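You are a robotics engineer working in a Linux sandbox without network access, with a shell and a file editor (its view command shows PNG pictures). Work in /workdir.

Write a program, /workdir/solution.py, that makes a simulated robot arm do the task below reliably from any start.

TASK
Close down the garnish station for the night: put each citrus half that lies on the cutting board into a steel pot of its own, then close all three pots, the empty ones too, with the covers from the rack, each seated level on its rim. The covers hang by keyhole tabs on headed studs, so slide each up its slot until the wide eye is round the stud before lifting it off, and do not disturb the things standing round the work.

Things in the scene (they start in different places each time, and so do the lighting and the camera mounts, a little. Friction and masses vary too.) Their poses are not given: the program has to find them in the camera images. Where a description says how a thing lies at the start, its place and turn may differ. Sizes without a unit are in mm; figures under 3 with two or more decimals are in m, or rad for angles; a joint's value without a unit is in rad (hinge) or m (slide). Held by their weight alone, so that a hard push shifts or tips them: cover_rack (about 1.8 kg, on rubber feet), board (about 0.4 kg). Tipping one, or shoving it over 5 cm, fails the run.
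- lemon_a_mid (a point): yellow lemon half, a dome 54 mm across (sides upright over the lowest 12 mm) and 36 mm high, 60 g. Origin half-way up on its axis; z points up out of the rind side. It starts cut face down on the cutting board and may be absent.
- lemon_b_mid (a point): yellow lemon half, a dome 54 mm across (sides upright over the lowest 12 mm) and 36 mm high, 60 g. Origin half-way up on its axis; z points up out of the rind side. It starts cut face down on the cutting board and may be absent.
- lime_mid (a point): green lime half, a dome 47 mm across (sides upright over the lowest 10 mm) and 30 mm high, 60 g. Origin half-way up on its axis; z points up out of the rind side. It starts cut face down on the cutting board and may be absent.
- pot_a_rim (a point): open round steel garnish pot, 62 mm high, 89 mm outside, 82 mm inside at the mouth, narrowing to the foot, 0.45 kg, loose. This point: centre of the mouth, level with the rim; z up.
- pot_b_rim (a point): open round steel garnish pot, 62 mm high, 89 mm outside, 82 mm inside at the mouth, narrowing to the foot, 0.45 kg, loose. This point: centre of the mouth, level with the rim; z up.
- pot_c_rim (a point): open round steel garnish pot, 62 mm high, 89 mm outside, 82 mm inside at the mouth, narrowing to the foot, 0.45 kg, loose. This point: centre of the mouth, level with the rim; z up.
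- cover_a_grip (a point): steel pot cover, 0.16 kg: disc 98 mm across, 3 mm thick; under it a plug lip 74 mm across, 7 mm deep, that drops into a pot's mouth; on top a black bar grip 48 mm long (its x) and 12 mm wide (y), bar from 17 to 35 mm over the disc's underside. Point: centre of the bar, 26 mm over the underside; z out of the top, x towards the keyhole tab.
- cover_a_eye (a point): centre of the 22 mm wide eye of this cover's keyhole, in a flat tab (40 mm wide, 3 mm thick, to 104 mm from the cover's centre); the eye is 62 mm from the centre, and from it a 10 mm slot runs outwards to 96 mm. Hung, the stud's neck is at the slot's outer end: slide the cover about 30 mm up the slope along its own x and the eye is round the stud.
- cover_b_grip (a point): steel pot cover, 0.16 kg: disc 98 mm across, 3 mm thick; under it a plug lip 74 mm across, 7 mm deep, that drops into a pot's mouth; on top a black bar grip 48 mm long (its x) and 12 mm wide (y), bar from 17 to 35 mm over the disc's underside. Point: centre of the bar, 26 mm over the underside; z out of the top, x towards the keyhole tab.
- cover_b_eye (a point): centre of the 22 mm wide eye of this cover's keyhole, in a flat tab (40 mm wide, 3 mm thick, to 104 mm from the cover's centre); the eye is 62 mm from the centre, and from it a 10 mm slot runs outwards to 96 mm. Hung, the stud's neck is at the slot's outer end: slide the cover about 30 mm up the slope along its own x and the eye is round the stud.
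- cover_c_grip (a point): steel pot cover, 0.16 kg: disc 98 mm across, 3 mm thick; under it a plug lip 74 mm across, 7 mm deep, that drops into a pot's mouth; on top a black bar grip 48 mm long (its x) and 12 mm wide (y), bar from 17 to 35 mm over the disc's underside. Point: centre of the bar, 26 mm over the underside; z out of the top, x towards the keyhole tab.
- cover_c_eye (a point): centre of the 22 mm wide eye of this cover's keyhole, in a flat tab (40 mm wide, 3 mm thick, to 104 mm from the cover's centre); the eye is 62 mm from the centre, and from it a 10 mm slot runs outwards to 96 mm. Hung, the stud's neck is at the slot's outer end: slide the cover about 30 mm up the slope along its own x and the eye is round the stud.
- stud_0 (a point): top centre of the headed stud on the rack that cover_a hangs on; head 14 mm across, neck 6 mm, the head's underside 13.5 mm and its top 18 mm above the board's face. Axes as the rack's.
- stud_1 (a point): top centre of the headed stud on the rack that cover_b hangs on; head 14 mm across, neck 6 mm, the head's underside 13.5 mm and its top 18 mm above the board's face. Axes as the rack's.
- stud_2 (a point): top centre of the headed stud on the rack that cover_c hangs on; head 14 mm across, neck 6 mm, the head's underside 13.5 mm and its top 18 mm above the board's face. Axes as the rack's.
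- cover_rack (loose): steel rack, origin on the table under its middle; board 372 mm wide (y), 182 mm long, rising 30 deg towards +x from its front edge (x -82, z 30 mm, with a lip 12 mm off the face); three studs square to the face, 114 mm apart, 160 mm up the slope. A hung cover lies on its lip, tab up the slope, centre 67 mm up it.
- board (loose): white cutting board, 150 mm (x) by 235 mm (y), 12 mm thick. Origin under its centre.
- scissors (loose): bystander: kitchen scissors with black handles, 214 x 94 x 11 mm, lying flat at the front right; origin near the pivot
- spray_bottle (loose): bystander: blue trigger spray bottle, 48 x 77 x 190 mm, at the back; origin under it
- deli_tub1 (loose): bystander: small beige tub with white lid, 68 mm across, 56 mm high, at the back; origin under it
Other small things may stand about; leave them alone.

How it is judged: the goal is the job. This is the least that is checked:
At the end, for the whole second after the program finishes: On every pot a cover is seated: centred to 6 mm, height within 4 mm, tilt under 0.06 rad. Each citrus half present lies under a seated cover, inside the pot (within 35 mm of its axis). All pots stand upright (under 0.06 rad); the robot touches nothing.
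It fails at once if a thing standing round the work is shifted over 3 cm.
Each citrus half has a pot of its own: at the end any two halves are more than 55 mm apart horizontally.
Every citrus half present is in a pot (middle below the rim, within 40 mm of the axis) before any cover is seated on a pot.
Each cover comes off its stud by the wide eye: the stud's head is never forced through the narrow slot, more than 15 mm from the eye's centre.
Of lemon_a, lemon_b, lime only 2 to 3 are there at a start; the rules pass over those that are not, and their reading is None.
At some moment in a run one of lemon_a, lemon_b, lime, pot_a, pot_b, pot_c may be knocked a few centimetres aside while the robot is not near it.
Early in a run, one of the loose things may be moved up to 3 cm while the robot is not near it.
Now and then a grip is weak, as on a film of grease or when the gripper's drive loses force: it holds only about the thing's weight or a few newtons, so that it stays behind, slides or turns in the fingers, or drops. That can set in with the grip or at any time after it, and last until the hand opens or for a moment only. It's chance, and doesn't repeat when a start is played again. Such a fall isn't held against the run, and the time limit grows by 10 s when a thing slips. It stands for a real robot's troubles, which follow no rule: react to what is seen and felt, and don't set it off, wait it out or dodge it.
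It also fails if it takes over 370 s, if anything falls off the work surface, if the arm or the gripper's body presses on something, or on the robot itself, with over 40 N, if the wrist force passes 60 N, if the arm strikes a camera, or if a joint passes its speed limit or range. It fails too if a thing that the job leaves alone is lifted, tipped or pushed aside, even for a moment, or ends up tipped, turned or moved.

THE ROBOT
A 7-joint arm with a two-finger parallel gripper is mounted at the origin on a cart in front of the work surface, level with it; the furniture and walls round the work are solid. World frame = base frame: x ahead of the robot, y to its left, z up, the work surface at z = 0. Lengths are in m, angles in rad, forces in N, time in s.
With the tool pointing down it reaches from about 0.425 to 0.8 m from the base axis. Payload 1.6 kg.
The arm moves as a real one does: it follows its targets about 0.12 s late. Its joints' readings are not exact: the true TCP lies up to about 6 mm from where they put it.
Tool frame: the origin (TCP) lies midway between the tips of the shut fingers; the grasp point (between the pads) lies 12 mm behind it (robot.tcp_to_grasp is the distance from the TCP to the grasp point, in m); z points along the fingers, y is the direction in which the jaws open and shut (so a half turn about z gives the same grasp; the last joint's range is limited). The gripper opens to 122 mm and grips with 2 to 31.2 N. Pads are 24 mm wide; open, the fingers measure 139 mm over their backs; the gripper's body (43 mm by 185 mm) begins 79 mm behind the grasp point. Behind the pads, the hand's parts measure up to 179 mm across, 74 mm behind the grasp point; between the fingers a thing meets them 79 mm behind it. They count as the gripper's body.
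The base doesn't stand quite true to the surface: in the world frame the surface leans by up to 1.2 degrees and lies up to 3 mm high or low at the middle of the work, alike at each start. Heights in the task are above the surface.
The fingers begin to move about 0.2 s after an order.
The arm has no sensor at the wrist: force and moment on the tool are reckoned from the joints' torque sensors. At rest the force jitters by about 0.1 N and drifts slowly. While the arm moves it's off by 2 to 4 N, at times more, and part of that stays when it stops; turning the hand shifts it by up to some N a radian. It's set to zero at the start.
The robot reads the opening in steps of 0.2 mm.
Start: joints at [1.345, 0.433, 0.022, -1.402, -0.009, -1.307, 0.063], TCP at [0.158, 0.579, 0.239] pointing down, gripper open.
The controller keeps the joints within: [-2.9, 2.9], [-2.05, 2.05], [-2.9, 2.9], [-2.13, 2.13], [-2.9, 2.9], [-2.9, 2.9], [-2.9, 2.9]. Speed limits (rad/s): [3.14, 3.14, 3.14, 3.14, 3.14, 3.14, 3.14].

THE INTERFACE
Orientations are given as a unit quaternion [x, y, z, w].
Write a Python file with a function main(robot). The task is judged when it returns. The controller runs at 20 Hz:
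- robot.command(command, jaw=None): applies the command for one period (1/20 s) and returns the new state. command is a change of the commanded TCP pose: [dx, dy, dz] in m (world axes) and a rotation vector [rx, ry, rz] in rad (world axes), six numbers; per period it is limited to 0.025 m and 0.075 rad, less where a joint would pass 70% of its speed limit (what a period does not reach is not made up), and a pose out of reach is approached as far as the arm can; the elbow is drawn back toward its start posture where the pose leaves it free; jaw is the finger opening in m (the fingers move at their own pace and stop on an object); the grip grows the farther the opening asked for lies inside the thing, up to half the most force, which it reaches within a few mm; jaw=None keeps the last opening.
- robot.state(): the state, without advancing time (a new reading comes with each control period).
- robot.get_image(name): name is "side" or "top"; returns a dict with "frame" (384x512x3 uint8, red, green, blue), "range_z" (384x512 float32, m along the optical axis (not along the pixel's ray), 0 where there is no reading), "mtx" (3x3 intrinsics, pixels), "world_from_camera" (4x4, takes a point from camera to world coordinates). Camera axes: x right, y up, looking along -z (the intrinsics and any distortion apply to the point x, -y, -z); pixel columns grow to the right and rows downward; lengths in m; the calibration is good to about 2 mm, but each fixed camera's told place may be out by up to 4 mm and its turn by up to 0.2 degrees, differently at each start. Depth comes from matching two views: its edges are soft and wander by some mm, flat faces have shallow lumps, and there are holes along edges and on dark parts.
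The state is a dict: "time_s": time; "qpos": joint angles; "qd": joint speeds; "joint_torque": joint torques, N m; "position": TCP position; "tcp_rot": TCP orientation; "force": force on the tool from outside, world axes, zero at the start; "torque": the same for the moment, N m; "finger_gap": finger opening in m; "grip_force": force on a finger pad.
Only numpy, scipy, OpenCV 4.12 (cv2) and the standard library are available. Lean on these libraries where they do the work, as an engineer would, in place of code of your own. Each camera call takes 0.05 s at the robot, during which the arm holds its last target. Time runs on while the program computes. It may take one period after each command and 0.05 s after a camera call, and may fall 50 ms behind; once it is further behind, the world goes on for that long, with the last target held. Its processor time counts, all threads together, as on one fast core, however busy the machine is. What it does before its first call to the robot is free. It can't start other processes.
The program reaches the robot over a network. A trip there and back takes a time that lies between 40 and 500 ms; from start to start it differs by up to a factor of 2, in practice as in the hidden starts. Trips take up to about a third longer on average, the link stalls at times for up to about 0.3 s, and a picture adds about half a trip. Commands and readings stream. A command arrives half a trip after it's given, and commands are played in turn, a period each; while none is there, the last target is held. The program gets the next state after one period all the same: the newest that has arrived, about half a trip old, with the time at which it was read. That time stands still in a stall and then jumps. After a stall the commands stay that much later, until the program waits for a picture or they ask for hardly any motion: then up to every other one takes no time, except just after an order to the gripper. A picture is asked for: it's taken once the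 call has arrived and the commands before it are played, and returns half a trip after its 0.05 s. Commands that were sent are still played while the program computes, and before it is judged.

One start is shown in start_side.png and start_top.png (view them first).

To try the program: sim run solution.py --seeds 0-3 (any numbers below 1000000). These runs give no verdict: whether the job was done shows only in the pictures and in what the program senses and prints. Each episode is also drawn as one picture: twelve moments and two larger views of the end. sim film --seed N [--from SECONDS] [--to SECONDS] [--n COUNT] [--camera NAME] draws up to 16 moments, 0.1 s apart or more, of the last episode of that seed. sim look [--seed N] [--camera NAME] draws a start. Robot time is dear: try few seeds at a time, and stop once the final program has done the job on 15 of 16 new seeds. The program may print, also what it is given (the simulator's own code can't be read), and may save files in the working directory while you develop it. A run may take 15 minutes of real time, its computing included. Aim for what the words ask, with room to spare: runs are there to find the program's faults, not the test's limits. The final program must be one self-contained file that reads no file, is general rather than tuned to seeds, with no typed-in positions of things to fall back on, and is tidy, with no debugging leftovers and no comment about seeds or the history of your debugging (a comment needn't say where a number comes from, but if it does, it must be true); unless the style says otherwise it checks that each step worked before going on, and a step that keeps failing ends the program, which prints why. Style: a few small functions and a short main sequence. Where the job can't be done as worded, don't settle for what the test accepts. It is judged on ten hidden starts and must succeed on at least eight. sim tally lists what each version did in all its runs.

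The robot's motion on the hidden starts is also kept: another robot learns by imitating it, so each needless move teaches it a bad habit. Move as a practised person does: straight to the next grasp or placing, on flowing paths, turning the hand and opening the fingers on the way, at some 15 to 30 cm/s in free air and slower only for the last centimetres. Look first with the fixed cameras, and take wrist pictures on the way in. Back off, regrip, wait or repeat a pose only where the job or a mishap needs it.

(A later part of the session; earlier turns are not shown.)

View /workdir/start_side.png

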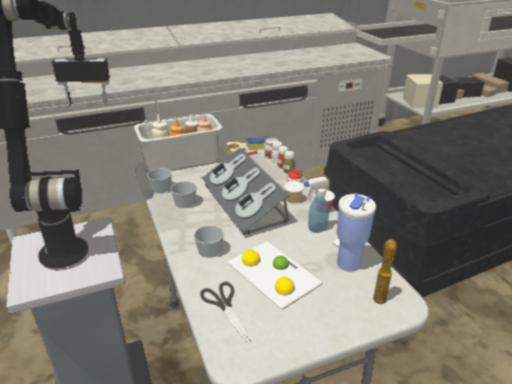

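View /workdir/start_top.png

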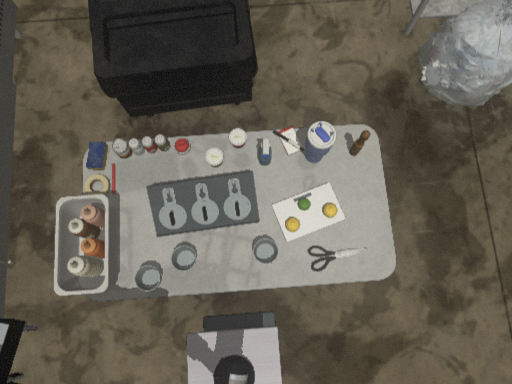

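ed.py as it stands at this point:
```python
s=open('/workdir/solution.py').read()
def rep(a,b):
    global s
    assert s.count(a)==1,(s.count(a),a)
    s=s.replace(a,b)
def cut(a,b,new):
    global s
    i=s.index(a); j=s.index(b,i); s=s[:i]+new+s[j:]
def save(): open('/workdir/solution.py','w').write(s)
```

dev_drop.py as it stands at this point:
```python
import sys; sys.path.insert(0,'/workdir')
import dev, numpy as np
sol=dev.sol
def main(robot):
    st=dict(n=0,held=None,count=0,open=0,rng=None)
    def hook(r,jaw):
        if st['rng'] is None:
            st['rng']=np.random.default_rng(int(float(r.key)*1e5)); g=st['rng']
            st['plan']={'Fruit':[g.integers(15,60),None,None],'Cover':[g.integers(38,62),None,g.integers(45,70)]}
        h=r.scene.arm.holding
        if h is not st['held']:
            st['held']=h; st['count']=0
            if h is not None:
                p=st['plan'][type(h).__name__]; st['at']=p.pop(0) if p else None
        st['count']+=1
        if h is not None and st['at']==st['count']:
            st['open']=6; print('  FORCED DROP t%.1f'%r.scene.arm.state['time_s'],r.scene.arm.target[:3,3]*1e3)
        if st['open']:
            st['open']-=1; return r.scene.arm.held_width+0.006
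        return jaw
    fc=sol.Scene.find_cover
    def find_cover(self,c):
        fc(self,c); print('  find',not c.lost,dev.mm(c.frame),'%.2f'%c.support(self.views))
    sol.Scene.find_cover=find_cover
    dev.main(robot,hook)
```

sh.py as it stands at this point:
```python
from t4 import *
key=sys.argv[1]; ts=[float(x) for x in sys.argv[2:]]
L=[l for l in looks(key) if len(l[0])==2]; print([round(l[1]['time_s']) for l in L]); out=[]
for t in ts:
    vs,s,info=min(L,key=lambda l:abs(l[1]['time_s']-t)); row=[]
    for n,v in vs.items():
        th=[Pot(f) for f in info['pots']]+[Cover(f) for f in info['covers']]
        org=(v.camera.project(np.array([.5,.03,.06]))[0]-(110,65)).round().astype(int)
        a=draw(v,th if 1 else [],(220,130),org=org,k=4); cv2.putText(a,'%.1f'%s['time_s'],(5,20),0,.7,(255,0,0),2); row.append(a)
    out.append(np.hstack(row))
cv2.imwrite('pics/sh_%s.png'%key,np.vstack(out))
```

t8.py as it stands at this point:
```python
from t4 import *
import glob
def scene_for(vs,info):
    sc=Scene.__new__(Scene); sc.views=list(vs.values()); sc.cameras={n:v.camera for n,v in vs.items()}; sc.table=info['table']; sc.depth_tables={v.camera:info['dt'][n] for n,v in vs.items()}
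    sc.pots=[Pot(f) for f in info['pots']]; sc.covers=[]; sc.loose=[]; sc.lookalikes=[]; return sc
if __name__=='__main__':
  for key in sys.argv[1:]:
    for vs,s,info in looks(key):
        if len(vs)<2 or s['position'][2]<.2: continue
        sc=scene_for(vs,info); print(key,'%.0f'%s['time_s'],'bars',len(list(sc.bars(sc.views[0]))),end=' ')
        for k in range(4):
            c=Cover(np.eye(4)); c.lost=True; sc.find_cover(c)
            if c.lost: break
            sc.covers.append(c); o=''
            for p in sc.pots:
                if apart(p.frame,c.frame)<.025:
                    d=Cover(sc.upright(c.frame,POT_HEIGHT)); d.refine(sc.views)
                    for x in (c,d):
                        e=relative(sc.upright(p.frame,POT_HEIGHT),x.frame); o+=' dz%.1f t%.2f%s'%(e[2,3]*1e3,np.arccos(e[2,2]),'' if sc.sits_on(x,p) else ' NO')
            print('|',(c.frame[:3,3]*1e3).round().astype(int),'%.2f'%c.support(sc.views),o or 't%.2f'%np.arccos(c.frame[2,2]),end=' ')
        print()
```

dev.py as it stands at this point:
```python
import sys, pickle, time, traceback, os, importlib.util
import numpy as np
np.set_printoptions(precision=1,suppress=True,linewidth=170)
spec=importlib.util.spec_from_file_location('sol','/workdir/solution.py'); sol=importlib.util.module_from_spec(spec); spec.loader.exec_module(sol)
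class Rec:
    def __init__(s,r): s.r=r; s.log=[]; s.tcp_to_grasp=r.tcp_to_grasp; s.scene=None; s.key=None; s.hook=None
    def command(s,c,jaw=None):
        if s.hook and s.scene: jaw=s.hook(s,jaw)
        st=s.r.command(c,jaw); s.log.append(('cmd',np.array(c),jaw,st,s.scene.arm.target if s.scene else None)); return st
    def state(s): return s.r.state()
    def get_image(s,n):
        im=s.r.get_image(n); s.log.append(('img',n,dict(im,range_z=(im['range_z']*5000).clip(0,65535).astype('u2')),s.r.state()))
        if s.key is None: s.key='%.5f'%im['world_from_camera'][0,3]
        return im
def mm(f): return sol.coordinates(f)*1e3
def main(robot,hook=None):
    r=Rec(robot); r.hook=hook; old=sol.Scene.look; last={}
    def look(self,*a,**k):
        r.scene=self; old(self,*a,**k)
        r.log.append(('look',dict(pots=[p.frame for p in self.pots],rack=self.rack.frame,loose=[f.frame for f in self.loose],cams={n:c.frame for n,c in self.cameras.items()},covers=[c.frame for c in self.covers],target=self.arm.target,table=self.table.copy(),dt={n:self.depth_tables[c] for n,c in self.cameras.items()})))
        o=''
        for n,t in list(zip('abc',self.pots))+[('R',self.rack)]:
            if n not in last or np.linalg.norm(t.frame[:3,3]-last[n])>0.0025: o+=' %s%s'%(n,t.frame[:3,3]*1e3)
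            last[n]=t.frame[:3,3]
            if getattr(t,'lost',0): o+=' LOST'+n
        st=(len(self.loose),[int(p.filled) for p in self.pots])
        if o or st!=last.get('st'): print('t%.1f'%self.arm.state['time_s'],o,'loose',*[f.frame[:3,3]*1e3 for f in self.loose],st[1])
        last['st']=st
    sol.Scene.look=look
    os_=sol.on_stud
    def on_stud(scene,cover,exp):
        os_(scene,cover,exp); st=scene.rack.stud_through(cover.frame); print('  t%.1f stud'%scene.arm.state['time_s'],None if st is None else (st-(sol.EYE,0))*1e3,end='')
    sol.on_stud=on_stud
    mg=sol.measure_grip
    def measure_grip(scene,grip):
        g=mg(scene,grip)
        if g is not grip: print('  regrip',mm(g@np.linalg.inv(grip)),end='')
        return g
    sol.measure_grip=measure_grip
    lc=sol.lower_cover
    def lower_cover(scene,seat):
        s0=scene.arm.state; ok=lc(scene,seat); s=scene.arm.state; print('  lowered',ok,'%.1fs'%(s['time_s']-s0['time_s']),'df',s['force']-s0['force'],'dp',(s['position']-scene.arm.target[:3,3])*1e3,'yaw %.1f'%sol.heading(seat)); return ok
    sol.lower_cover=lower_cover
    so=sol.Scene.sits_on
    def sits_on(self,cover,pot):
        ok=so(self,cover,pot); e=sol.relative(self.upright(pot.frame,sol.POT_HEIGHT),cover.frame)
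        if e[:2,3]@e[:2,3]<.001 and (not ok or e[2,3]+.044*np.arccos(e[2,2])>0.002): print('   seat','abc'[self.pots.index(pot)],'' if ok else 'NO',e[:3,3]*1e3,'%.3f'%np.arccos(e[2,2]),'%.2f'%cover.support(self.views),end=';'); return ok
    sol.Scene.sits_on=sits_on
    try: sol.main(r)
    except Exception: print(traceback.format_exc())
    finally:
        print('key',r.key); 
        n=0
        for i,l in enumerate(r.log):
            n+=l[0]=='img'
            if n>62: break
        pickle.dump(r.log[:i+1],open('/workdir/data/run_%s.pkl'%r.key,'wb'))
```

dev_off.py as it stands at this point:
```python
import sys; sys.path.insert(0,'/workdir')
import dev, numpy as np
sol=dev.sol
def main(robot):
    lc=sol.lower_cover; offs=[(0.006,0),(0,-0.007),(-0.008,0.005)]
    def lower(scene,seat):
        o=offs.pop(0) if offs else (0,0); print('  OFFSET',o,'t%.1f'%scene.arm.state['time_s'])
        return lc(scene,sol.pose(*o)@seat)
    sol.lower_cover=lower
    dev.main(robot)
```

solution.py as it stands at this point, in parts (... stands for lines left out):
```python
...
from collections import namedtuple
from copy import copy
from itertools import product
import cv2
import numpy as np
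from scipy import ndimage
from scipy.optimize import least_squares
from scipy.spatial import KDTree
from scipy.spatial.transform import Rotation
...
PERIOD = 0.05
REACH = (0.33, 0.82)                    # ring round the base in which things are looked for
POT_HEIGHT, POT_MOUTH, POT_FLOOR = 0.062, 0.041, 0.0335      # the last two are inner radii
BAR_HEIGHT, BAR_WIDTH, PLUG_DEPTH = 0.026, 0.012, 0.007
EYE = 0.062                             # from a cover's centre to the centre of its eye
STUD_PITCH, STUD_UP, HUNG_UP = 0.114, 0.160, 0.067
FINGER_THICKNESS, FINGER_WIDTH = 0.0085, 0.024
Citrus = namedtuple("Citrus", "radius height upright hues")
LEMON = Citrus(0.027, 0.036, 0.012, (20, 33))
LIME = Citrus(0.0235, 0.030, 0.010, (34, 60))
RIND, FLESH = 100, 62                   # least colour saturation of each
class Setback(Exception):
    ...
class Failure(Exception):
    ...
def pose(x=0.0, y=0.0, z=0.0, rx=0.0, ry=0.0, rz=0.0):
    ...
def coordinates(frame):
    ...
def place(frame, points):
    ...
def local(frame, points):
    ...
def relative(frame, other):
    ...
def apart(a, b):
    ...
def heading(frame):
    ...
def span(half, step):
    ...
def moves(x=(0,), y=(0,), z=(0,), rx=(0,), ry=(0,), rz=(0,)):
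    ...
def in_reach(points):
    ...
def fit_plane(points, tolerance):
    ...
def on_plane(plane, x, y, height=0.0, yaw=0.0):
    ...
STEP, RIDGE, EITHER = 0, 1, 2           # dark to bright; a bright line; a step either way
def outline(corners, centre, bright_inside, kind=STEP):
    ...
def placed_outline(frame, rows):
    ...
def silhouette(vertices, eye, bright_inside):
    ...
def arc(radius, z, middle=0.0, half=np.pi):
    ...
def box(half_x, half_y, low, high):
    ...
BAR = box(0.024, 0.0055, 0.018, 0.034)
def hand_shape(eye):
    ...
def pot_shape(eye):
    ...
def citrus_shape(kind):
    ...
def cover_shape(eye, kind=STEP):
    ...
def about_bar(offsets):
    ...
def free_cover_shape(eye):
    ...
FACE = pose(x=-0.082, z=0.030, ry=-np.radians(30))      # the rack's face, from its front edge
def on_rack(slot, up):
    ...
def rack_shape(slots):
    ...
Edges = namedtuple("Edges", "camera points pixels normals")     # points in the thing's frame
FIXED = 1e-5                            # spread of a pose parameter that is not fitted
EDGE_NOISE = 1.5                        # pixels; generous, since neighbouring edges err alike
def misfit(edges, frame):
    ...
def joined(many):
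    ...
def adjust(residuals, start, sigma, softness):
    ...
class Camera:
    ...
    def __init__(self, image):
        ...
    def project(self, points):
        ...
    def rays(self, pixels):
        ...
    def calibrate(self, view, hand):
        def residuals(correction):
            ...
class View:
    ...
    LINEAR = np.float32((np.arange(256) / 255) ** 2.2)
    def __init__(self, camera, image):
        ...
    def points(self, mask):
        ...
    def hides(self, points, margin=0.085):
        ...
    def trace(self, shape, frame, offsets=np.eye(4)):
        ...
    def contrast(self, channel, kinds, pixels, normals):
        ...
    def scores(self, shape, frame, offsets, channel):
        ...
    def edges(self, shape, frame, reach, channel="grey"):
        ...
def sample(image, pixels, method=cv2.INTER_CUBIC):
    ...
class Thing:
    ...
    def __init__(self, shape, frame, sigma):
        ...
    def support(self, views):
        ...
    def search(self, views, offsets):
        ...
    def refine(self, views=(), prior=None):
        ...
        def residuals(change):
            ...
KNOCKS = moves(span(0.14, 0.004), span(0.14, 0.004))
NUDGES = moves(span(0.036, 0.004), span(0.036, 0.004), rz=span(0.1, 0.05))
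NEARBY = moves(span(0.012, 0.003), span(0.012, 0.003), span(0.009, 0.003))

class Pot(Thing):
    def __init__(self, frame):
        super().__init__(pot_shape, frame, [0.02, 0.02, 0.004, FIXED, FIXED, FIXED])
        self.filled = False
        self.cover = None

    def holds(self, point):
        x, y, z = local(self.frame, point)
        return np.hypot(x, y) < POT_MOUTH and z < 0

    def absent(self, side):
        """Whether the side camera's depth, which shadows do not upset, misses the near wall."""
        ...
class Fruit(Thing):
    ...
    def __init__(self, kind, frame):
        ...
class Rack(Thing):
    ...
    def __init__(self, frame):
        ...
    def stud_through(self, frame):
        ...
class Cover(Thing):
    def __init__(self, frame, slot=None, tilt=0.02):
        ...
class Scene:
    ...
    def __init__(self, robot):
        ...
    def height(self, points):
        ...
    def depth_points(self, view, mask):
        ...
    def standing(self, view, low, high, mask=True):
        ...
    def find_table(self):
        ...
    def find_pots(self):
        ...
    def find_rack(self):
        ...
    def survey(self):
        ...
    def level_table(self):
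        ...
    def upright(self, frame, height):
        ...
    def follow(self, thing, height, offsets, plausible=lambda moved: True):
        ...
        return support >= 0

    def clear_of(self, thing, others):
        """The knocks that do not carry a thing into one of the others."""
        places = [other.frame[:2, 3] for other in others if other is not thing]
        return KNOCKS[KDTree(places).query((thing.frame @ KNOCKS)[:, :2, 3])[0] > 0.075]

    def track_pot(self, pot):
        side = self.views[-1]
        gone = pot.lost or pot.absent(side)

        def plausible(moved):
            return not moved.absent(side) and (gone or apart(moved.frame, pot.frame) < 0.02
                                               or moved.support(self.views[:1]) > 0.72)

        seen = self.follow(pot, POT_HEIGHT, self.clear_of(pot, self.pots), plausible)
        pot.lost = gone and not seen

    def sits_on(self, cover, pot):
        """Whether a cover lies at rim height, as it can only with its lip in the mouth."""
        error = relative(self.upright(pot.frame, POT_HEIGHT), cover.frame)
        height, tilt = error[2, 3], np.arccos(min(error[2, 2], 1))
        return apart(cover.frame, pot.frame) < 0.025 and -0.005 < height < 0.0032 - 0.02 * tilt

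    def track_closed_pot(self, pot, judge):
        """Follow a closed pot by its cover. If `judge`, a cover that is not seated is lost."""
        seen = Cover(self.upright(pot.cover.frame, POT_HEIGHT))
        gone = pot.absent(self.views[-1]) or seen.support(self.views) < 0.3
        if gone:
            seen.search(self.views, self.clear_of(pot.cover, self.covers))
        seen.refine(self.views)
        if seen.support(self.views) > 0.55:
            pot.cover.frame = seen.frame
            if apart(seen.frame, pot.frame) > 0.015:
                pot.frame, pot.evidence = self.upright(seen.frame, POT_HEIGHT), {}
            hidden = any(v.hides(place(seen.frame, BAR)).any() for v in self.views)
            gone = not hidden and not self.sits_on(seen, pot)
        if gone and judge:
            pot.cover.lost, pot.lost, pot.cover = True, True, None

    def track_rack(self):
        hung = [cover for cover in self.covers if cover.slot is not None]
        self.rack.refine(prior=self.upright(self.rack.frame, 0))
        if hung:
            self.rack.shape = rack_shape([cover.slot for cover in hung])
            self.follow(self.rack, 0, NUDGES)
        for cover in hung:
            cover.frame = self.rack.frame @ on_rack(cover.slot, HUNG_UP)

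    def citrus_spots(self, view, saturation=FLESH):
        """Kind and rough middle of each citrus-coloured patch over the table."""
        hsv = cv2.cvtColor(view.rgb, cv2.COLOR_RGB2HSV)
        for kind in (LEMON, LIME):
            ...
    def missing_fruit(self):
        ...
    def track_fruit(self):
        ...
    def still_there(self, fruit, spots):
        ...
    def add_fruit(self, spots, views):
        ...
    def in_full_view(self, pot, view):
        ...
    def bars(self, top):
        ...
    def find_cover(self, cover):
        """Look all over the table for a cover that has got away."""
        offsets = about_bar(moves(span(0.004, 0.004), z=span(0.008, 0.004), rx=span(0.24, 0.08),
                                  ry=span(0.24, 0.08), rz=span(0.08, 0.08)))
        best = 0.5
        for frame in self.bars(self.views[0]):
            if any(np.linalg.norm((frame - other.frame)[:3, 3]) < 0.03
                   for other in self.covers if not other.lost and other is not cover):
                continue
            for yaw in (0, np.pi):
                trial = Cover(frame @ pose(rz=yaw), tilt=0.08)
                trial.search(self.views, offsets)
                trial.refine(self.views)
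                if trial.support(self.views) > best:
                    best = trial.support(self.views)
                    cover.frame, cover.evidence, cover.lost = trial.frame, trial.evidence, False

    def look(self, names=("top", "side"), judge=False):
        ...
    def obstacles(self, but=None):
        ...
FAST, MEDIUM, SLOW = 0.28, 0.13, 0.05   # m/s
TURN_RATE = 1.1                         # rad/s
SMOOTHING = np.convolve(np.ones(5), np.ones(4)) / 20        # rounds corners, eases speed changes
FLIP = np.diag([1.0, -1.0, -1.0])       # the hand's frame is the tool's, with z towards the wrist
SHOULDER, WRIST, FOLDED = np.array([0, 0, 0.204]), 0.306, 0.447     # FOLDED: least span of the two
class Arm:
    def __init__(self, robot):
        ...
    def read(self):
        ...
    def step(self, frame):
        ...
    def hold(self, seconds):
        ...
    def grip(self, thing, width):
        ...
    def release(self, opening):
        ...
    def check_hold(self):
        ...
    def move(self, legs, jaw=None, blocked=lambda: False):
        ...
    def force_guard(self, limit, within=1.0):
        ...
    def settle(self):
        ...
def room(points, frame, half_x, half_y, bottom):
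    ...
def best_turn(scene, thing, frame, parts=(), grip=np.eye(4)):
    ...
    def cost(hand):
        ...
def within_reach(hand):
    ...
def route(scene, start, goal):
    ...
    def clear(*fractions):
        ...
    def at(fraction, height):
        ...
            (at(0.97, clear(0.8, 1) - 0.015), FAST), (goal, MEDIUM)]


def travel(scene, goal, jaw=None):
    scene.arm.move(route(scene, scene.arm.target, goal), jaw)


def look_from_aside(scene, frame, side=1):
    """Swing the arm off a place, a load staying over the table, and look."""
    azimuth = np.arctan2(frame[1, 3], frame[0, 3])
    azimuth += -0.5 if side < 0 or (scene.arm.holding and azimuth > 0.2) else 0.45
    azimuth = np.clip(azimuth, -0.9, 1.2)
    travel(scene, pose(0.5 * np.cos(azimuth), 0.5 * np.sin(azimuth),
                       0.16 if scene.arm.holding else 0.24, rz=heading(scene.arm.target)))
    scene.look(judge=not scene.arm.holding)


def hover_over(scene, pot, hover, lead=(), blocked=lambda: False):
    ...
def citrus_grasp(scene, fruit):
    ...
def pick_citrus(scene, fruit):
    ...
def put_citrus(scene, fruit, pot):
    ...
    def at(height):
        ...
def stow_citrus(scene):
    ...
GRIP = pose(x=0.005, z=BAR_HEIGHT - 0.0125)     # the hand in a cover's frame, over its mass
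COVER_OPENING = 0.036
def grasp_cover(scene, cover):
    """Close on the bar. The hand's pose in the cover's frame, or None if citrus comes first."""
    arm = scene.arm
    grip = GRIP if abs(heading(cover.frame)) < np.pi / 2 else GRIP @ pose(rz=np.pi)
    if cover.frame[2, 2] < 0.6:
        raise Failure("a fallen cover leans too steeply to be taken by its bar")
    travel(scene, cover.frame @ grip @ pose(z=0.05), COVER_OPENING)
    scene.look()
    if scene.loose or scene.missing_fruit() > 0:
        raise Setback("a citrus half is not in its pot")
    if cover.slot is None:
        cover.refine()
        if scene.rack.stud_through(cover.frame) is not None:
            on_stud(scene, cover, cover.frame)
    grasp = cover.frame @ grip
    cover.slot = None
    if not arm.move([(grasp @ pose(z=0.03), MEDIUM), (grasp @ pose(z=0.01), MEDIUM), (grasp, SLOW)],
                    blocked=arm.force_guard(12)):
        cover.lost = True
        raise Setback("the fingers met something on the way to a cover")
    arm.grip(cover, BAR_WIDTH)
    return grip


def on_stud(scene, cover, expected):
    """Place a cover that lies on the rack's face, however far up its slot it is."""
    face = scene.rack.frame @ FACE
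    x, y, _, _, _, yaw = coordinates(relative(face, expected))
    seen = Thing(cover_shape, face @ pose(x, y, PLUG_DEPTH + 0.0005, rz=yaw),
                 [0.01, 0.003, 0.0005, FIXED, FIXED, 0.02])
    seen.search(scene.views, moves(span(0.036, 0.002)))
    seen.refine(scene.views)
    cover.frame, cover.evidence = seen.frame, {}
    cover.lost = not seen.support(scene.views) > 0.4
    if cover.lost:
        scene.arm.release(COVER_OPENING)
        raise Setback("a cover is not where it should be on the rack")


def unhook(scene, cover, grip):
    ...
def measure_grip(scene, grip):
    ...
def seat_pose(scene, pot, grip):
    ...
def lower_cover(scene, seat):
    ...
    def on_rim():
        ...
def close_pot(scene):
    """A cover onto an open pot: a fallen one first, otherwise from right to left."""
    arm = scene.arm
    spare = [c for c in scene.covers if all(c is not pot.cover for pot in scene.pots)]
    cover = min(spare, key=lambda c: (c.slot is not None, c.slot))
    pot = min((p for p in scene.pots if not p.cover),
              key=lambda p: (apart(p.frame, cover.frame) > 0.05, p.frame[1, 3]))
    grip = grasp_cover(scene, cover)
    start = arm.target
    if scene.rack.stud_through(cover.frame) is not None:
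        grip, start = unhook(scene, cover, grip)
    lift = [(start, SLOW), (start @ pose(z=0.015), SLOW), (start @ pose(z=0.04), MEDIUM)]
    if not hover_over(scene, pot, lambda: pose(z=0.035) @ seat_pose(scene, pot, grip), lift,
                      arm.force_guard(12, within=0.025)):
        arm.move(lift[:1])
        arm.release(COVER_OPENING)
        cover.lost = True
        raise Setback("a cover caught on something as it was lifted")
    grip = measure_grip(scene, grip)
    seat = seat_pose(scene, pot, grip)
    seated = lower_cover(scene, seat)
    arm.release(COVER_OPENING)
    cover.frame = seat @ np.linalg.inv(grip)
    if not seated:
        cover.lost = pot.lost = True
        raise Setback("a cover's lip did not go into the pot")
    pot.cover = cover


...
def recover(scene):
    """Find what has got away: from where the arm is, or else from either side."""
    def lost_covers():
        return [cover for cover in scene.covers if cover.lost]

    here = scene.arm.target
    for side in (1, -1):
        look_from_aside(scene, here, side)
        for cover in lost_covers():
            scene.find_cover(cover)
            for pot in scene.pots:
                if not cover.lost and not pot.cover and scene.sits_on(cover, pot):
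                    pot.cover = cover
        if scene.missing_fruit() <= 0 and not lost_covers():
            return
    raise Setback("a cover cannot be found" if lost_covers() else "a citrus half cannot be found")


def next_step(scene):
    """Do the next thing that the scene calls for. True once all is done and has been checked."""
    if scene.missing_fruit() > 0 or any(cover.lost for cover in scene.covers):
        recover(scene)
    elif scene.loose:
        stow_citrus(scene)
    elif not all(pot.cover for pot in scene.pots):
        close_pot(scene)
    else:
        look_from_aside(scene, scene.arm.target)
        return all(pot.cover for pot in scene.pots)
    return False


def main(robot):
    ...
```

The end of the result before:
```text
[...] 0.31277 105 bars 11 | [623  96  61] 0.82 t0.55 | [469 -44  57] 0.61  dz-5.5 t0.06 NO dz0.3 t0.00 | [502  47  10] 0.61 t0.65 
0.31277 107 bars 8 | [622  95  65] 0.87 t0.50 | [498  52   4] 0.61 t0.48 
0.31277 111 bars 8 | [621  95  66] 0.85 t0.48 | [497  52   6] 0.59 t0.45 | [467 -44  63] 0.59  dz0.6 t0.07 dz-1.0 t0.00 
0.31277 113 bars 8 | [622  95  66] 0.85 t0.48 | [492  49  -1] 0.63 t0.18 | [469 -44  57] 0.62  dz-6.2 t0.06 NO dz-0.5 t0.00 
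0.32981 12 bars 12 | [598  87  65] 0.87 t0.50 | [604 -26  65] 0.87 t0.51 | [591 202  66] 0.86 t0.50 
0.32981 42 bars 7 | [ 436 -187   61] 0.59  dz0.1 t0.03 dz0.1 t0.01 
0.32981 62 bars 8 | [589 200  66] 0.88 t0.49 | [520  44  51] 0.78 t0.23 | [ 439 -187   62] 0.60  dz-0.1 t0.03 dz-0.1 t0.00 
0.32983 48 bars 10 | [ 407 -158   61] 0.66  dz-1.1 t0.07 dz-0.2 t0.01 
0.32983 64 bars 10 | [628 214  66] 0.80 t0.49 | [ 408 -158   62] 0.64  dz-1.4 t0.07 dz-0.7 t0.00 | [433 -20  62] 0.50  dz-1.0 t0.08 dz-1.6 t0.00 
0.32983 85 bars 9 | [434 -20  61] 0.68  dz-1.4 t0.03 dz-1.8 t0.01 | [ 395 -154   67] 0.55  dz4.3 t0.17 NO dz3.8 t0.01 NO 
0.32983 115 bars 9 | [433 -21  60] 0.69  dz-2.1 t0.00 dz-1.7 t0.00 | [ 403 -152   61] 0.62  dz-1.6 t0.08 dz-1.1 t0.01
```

```bash
cd /workdir; python3 - <<'E'
from ed import *
cut("    def track_pot","    def track_rack",'''    def track_pot(self, pot):
        """Follow an open pot. Once lost it stays so until the top camera has seen it clearly."""
        side = self.views[-1]
        gone = pot.absent(side)

        def plausible(moved):
            return not moved.absent(side) and (gone or apart(moved.frame, pot.frame) < 0.02
                                               or moved.support(self.views[:1]) > 0.72)

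        seen = self.follow(pot, POT_HEIGHT, self.clear_of(pot, self.pots), plausible)
        if pot.lost:
            pot.lost = not (len(self.views) == 2 and pot.support(self.views[:1]) > 0.65)
        else:
            pot.lost = gone and not seen

    def sits_on(self, cover, pot):
        """Whether a cover lies level at rim height, as it can only with its lip in the mouth."""
        level = Cover(self.upright(cover.frame, POT_HEIGHT))
        level.refine(self.views)
        rise = self.height(level.frame[:3, 3]) - POT_HEIGHT
        return (apart(level.frame, pot.frame) < 0.025 and -0.004 < rise < 0.0017
                and level.support(self.views) > cover.support(self.views) - 0.12)

    def track_closed_pot(self, pot, judge):
        """Follow a closed pot by its cover. If `judge`, a cover that is not seated is lost."""
        seen = Cover(self.upright(pot.cover.frame, POT_HEIGHT))
        gone = pot.absent(self.views[-1]) or seen.support(self.views) < 0.3
        if gone:
            seen.search(self.views, self.clear_of(pot.cover, self.covers))
        seen.refine(self.views)
        if seen.support(self.views) > 0.5:
            pot.cover.frame = seen.frame
            if apart(seen.frame, pot.frame) > 0.015:
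                pot.frame, pot.evidence = self.upright(seen.frame, POT_HEIGHT), {}
            hidden = any(v.hides(place(seen.frame, BAR)).any() for v in self.views)
            gone = judge and not hidden and not self.sits_on(seen, pot)
        if gone and judge:
            pot.cover.lost = True
            pot.reopen()

''')
rep('''    def holds(self, point):''','''    def reopen(self):
        """Count the pot as open, and as needing to be seen afresh."""
        self.cover, self.lost, self.evidence = None, True, {}

    def holds(self, point):''')
rep('''                    cover.frame, cover.evidence, cover.lost = trial.frame, trial.evidence, False
''','''                    cover.frame, cover.lost = trial.frame.copy(), False
        sunk = -self.height(place(cover.frame, arc(0.049, 0))).min()
        cover.frame[2, 3] += max(sunk, 0)
''')
rep("        cover.refine()\n        if scene.rack.stud_through(cover.frame) is not None:\n            on_stud","        if scene.rack.stud_through(cover.frame) is not None:\n            on_stud")
rep('''    if cover.slot is None:
        if scene.rack.stud_through(cover.frame) is not None:
            on_stud(scene, cover, cover.frame)
''','''    if cover.slot is None and scene.rack.stud_through(cover.frame) is not None:
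        on_stud(scene, cover, cover.frame)
''')
rep("cover.frame, cover.evidence = seen.frame, {}","cover.frame = seen.frame")
cut("def look_from_aside","\n\n# -----",'''def aside(scene, frame, side=1):
    """A pose to the left (or right) of a place, off the cameras' lines of sight to it."""
    holding = scene.arm.holding
    azimuth = np.arctan2(frame[1, 3], frame[0, 3]) + 0.5 * side
    if holding and azimuth > 0.7:       # a load stays over the table
        azimuth -= 1.0
    azimuth = np.clip(azimuth, -0.9, 1.2)
    return pose(0.5 * np.cos(azimuth), 0.5 * np.sin(azimuth), 0.17 if holding else 0.24,
                rz=np.clip(heading(scene.arm.target), -1, 1))


def hover_over(scene, pot, hover, lead=(), blocked=lambda: False):
    """Carry the load to `hover()` until a look from there shows the pot below. False if blocked."""
    arm = scene.arm
    for attempt in range(6):
        goal = aside(scene, pot.frame, (-1) ** (attempt // 2)) if pot.lost else hover()
        if not arm.move([*lead, *route(scene, lead[-1][0] if lead else arm.target, goal)],
                        blocked=blocked):
            return False
        lead, blocked = (), lambda: False
        scene.look()
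        arm.check_hold()
        if not pot.lost and apart(goal, hover()) < 0.015:
            return True
    raise Failure("a pot can no longer be found")
''')
rep('''    """Close on the bar. The hand's pose in the cover's frame, or None if citrus comes first."""
    arm = scene.arm
    grip = GRIP if abs(heading(cover.frame)) < np.pi / 2 else GRIP @ pose(rz=np.pi)
    if cover.frame[2, 2] < 0.6:
''','''    """Close on the bar. Returns the grip: the hand's pose in the cover's frame."""
    arm = scene.arm
    slope = np.arcsin(cover.frame[2, 0])
    grip = about_bar(pose(ry=slope - np.clip(slope, -0.56, 0.56))) @ GRIP
    if abs(heading(cover.frame)) > np.pi / 2:
        grip = grip @ pose(rz=np.pi)
    if (cover.frame @ grip)[2, 2] < 0.65:
''')
cut("def lower_cover","    grip = grasp_cover",'''def elbow_room(scene, pot):
    """How far a pot must be drawn from its neighbours for their covers not to overlap."""
    shift = np.zeros(2)
    for other in scene.pots:
        distance = apart(pot.frame, other.frame)
        if other is not pot and distance < 0.101:
            shift += (pot.frame - other.frame)[:2, 3] * (0.106 / distance - 1)
    return shift


def lower_cover(scene, pot, seat):
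    """Lower the lip into the mouth. False if the hand feels the rim in the way."""
    arm = scene.arm
    shift = elbow_room(scene, pot)
    start = arm.state["force"][2]
    low = pose(z=0.004 if shift.any() else 0.002) @ seat
    arm.move([(pose(z=0.015) @ seat, MEDIUM), (low, 0.035)])
    arm.settle()
    if arm.hand[2, 3] - low[2, 3] > 0.0025 or arm.state["force"][2] - start > 4:
        return False
    if shift.any():
        play = 0.004 * shift / np.linalg.norm(shift)
        arm.move([(pose(*shift + play) @ low, 0.03), (pose(*shift, 0.002) @ seat, 0.02)])
        pot.frame, pot.evidence = pose(*shift) @ pot.frame, {}
    return True


def choose_cover(scene):
    """The next cover and its pot: a loose one to the nearest, otherwise from right to left."""
    for pot in scene.pots:
        if pot.cover and any(apart(pot.cover.frame @ pose(x=0.09), other.frame) < 0.06
                             for other in scene.pots if not other.cover):
            pot.reopen()                # its tab is over an open pot
    pots = [pot for pot in scene.pots if not pot.cover]
    spare = [c for c in scene.covers if all(c is not pot.cover for pot in scene.pots)]
    loose = [cover for cover in spare if cover.slot is None]
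    if loose:
        return min(product(loose, pots), key=lambda pair: apart(pair[0].frame, pair[1].frame))
    return min(spare, key=lambda cover: cover.slot), min(pots, key=lambda pot: pot.frame[1, 3])


def close_pot(scene):
    arm = scene.arm
    cover, pot = choose_cover(scene)
''')
cut("    seat = seat_pose(scene, pot, grip)\n    seated","\n\n# ----",'''    seated = lower_cover(scene, pot, seat_pose(scene, pot, grip))
    cover.frame = arm.target @ np.linalg.inv(grip)
    arm.release(COVER_OPENING)
    if not seated:
        cover.lost = True
        pot.reopen()
        raise Setback("a cover's lip did not go into the pot")
    pot.cover = cover
''')
rep("        look_from_aside(scene, here, side)\n","        travel(scene, aside(scene, here, side))\n        scene.look(judge=True)\n")
rep("        look_from_aside(scene, scene.arm.target)\n","        travel(scene, aside(scene, scene.arm.target))\n        scene.look(judge=True)\n")
rep("""                    pot.cover = cover
        if scene""","""                    pot.cover, pot.lost = cover, False
        if scene""")
rep("""                if not cover.lost and not pot.cover and scene.sits_on(cover, pot):""","""                if not (cover.lost or pot.cover) and scene.sits_on(cover, pot):""")
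save()
d=open('dev.py').read()
d=d.replace("def lower_cover(scene,seat):","def lower_cover(scene,pot,seat):").replace("lc(scene,seat)","lc(scene,pot,seat)")
d=d.replace("if e[:2,3]@e[:2,3]<.001 and (not ok or e[2,3]+.044*np.arccos(e[2,2])>0.002):","if e[:2,3]@e[:2,3]<.001:")
open('dev.py','w').write(d)
d=open('dev_off.py').read()
d=d.replace("def lower(scene,seat)","def lower(scene,pot,seat)").replace("lc(scene,sol","lc(scene,pot,sol").replace("[(0.006,0),(0,-0.007),(-0.008,0.005)]","[(0.006,0),(0,-0.007),(0,0),(-0.008,0.005)]")
open('dev_off.py','w').write(d)
E
(sim run dev_drop.py --seeds 4-6; sim run dev_off.py --seeds 7) | grep -v "^ *t[0-9.]* *loose.*\[[01], [01], [01]\]$"
```

```text
seed 4: ran (79.48 s, 5.92 s of it while the program computed)
  peaks (forces smoothed over 0.04 s; joint_speed as a share of its limit): {'wrist_N': 4.64, 'joint_speed': 0.62}
  printed:
    t6.6  a[ 440.  -185.9   60.5] b[446.2  13.1  60.8] c[431.3 215.1  60.8] R[623.   88.6  -4.3] loose [ 606.1 -313.7   26.3] [ 594.5 -217.8   23. ] [0, 0, 0]
      FORCED DROP t8.5 [ 588.3 -208.    71.2]
    Setback: the thing slipped from the fingers.
      t35.8 stud [-0.  -0.8]  FORCED DROP t37.3 [ 451.8 -178.9  117.4]
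    Setback: the thing slipped from the fingers.
      find True [ 437.9 -190.7   60.3  -46.9  -10.9   91.4] 0.60
       seat a  [-1.2 -4.4 -1.2] 0.055 0.60;  t49.2 stud [1.1 0.2]  lowered True 1.3s df [-1.7  0.9 -0.5] dp [-0.1  0.   0.9] yaw 1.2
      t60.2 stud [1.5 1. ]  FORCED DROP t61.7 [483.9 211.9 163. ]
    Setback: the thing slipped from the fingers.
       seat a  [-1.3 -3.2 -1.2] 0.004 0.58;   seat b  [-1.8 -0.5 -1. ] 0.007 0.74;  find True [ 453.5  217.2   67.8   31.1    6.4 1034.7] 0.63
       seat c NO [22.2  4.   5.7] 0.022 0.63;  lowered True 1.3s df [ 0.1  1.2 -0.3] dp [ 0.2 -0.4  0.9] yaw 1.0
       seat a  [-1.5 -3.4 -0.6] 0.004 0.59;   seat b  [-1.8 -0.4 -0.9] 0.007 0.70;   seat c  [-1.1  0.3 -0.9] 0.006 0.63;Done: the citrus is in the pots and all three covers are seated.
    key 0.32981
seed 5: ran (82.87 s, 7.03 s of it while the program computed)
  peaks (forces smoothed over 0.04 s; joint_speed as a share of its limit): {'wrist_N': 6.43, 'joint_speed': 0.46}
  printed:
    t6.1  a[ 419.2 -166.5   60.5] b[482.6  43.5  59.2] c[472.3 161.9  58.8] R[653.6  93.1  -5.8] loose [ 594.6 -349.8   23.7] [ 561.5 -256.6   22. ] [0, 0, 0]
      FORCED DROP t8.6 [ 522.2 -105.9  102.9]
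    t10.4  c[472.4 160.1  60.5] loose [ 594.8 -350.2   23.9] [0, 0, 0]
    Setback: the thing slipped from the fingers.
      t34.7 stud [-0.2 -2.4]  FORCED DROP t35.3 [640.7 -23.3 119.8]
    Setback: the thing slipped from the fingers.
      find True [ 614.5  -23.    57.9   16.5 -576.6   20.2] 0.86
      regrip [   8.1   -0.    -0.9   -0.  -149.5    0. ]  lowered True 1.2s df [0.2 2.6 1. ] dp [-0.1 -0.8  0.9] yaw -1.2
      t53.7 stud [ 0.8 -0.3]  FORCED DROP t55.6 [ 445.9 -140.   130. ]
    t57.4  c[486.9 128.2  61.4] loose [1, 1, 0]
    Setback: the thing slipped from the fingers.
       seat b  [ 0.7 -0.8 -1.9] 0.002 0.73;  find True [ 418.6 -170.1   61.     0.6   -8.9    8.5] 0.67
       seat a  [ 0.3 -2.6 -1.5] 0.023 0.67;  t65.5 stud [2.1 0.7]t69.2  LOSTc loose [1, 1, 0]
    t74.0  LOSTc loose [1, 1, 0]
    t78.9  LOSTc loose [1, 1, 0]
    Gave up: a pot can no longer be found.
    key 0.30412
seed 6: ran (112.53 s, 9.33 s of it while the program computed)
  peaks (forces smoothed over 0.04 s; joint_speed as a share of its limit): {'wrist_N': 10.2, 'joint_speed': 0.47}
  printed:
    t6.2  a[468.5 -39.1  58.7] b[455.1 131.8  58.1] c[501.2 312.3  56.4] R[642.4 -16.6  -7.5] loose [ 554.1 -387.8   27. ] [ 516.  -308.    26.4] [ 503.  -448.9   24.2] [0, 0, 0]
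      FORCED DROP t10.1 [505.2 171.6 120.2]
    t11.9  a[468.7 -41.4  60.9] b[455.5 128.4  61. ] c[501.7 307.6  59.6] R[642.4 -18.9  -5.6] loose [ 553.9 -388.5   27.8] [ 503.1 -449.3   24.8] [0, 0, 0]
    Setback: the thing slipped from the fingers.
      t49.2 stud [1.5 1.4]  FORCED DROP t50.6 [559.1 -97.6 179.8]
    Setback: the thing slipped from the fingers.
      find True [  535.9   -91.1    51.1   -34.5   204.  -1439.1] 0.84
      lowered True 1.1s df [ 0.1  0.  -0.7] dp [-0.5 -1.6  0.9] yaw -1.3
      t68.1 stud [ 1.7 -0.7]  FORCED DROP t69.3 [563.5  35.  169.6]
    Setback: the thing slipped from the fingers.
       seat a  [-0.2 -1.  -1.1] 0.003 0.66;  find True [ 489.9   50.4   16.7   39.2 -314.8  -29.9] 0.62
      regrip [ 1.   0.   6.  -0.  26.4  0. ]  lowered False 1.1s df [ 0.5 -1.1  2.8] dp [1.8 1.1 2.7] yaw 0.8
    Setback: a cover's lip did not go into the pot.
       seat a  [-2.1 -6.5 -1.4] 0.006 0.71;t87.2  b[451.  139.7  66.9] LOSTb loose [1, 1, 1]
      find True [ 456.9  127.1   64.2 -189.4   15.1  856.9] 0.63
       seat b NO [  5.9 -12.6   1. ] 0.191 0.63;t90.0  b[452.  145.4  64.6] LOSTb loose [1, 1, 1]
    t94.2  b[446.8 136.2  62.1] loose [1, 1, 1]
      lowered True 1.2s df [ 0.9 -0.4 -0.9] dp [-0.2  0.1  0.6] yaw 0.8
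      t103.3 stud [1.  0.6]  lowered True 1.2s df [ 1.4 -0.7 -0.4] dp [0.  0.4 0.8] yaw -0.8
       seat a  [-2.  -6.7 -1.4] 0.006 0.65;   seat b  [-0.5  0.1 -2.2] 0.002 0.73;   seat c  [-1.5 -1.3 -1.4] 0.005 0.76;Done: the citrus is in the pots and all three covers are seated.
    key 0.31277
seed 4 drawn, picture: /workdir/pics/film_30_4.png
seed 5 drawn, picture: /workdir/pics/film_30_5.png
seed 6 drawn, picture: /workdir/pics/film_30_6.png
3 run
seed 7: ran (87.57 s, 5.28 s of it while the program computed)
  peaks (forces smoothed over 0.04 s; joint_speed as a share of its limit): {'wrist_N': 9.64, 'joint_speed': 0.46}
  printed:
    t5.4  a[ 405.5 -157.7   60.5] b[437.2  -8.4  59. ] c[411.5 257.9  58.4] R[648.2 101.5  -7.7] loose [ 537.7 -249.8   25.4] [ 531.5 -381.1   21.9] [ 591.1 -316.2   25.1] [0, 0, 0]
    t10.7  c[413.  256.2  60.2] loose [ 531.9 -381.3   22.9] [ 591.3 -316.7   25.8] [0, 0, 0]
      t34.1 stud [ 0.2 -1.4]  OFFSET (0.006, 0) t37.1
      lowered True 1.2s df [-0.3  1.2 -1.4] dp [-0.8  0.3 -0.1] yaw -0.1
      t43.9 stud [ 0.7 -0. ]  OFFSET (0, -0.007) t47.0
      lowered False 1.1s df [-2.   2.  11.2] dp [ 0.8 -2.7  3.1] yaw -0.9
    Setback: a cover's lip did not go into the pot.
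       seat a  [ 5.1  0.7 -0.7] 0.005 0.64;t51.0  LOSTb loose [1, 1, 1]
       seat b NO [ 1.5 -7.3  2.6] 0.072 0.57;t53.8  LOSTb loose [1, 1, 1]
      OFFSET (0, 0) t59.9
      lowered True 1.1s df [ 0.3 -0.1 -2.3] dp [-0.1 -0.6  0.8] yaw -0.9
      t66.2 stud [1.1 0.8]  OFFSET (-0.008, 0.005) t69.2
      lowered False 1.1s df [-1.   0.2  7.1] dp [0.3 0.9 3.3] yaw -0.1
    Setback: a cover's lip did not go into the pot.
       seat a  [ 5.2  1.  -0.5] 0.006 0.63;   seat b  [ 1.9 -1.3 -0.9] 0.004 0.61;t73.1  LOSTc loose [1, 1, 1]
       seat c NO [-8.4  7.7  5.6] 0.138 0.68;t75.9  LOSTc loose [1, 1, 1]
      OFFSET (0, 0) t82.1
      lowered True 1.2s df [-1.1 -1.1  1.1] dp [-0.1  0.1  0.7] yaw -0.1
       seat a  [ 5.1  0.8 -0.5] 0.007 0.65;   seat b  [ 2.1 -1.2 -1.3] 0.001 0.58;   seat c  [-0.3  1.  -1.3] 0.002 0.62;Done: the citrus is in the pots and all three covers are seated.
    key 0.32983
seed 7 drawn, picture: /workdir/pics/film_31_7.png
1 run
```

```bash
cd /workdir; python3 sh.py 0.30412 57 69 72 76; python3 - <<'E'
from t8 import *
for vs,s,info in looks('0.30412')[-10:]:
    sc=scene_for(vs,info); p=max(sc.pots,key=lambda p:p.frame[1,3]); print('%.0f'%s['time_s'],p.frame[:3,3]*1e3,[round(float(p.support([v])),2) for v in sc.views],p.absent(sc.views[-1]))
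E
```

View /workdir/pics/sh_0.30412.png

```text
[6, 10, 13, 19, 28, 32, 38, 42, 46, 51, 57, 60, 63, 69, 72, 74, 76, 79, 81]
57 [486.9 128.2  61.4] [0.97, nan] False
60 [486.8 128.2  60.5] [nan, 0.58] True
63 [486.4 127.8  61. ] [0.97, 0.49] True
66 [486.4 127.8  61. ] [0.97] False
69 [486.5 128.2  60.9] [nan, 0.5] True
72 [486.6 128.2  61. ] [0.97, 0.49] True
74 [486.5 127.9  61.5] [nan, 0.45] True
76 [486.5 127.8  61.8] [1.0, 0.55] True
79 [486.7 127.7  61.9] [nan, 0.57] True
81 [486.7 127.7  62. ] [0.97, 0.53] True
```

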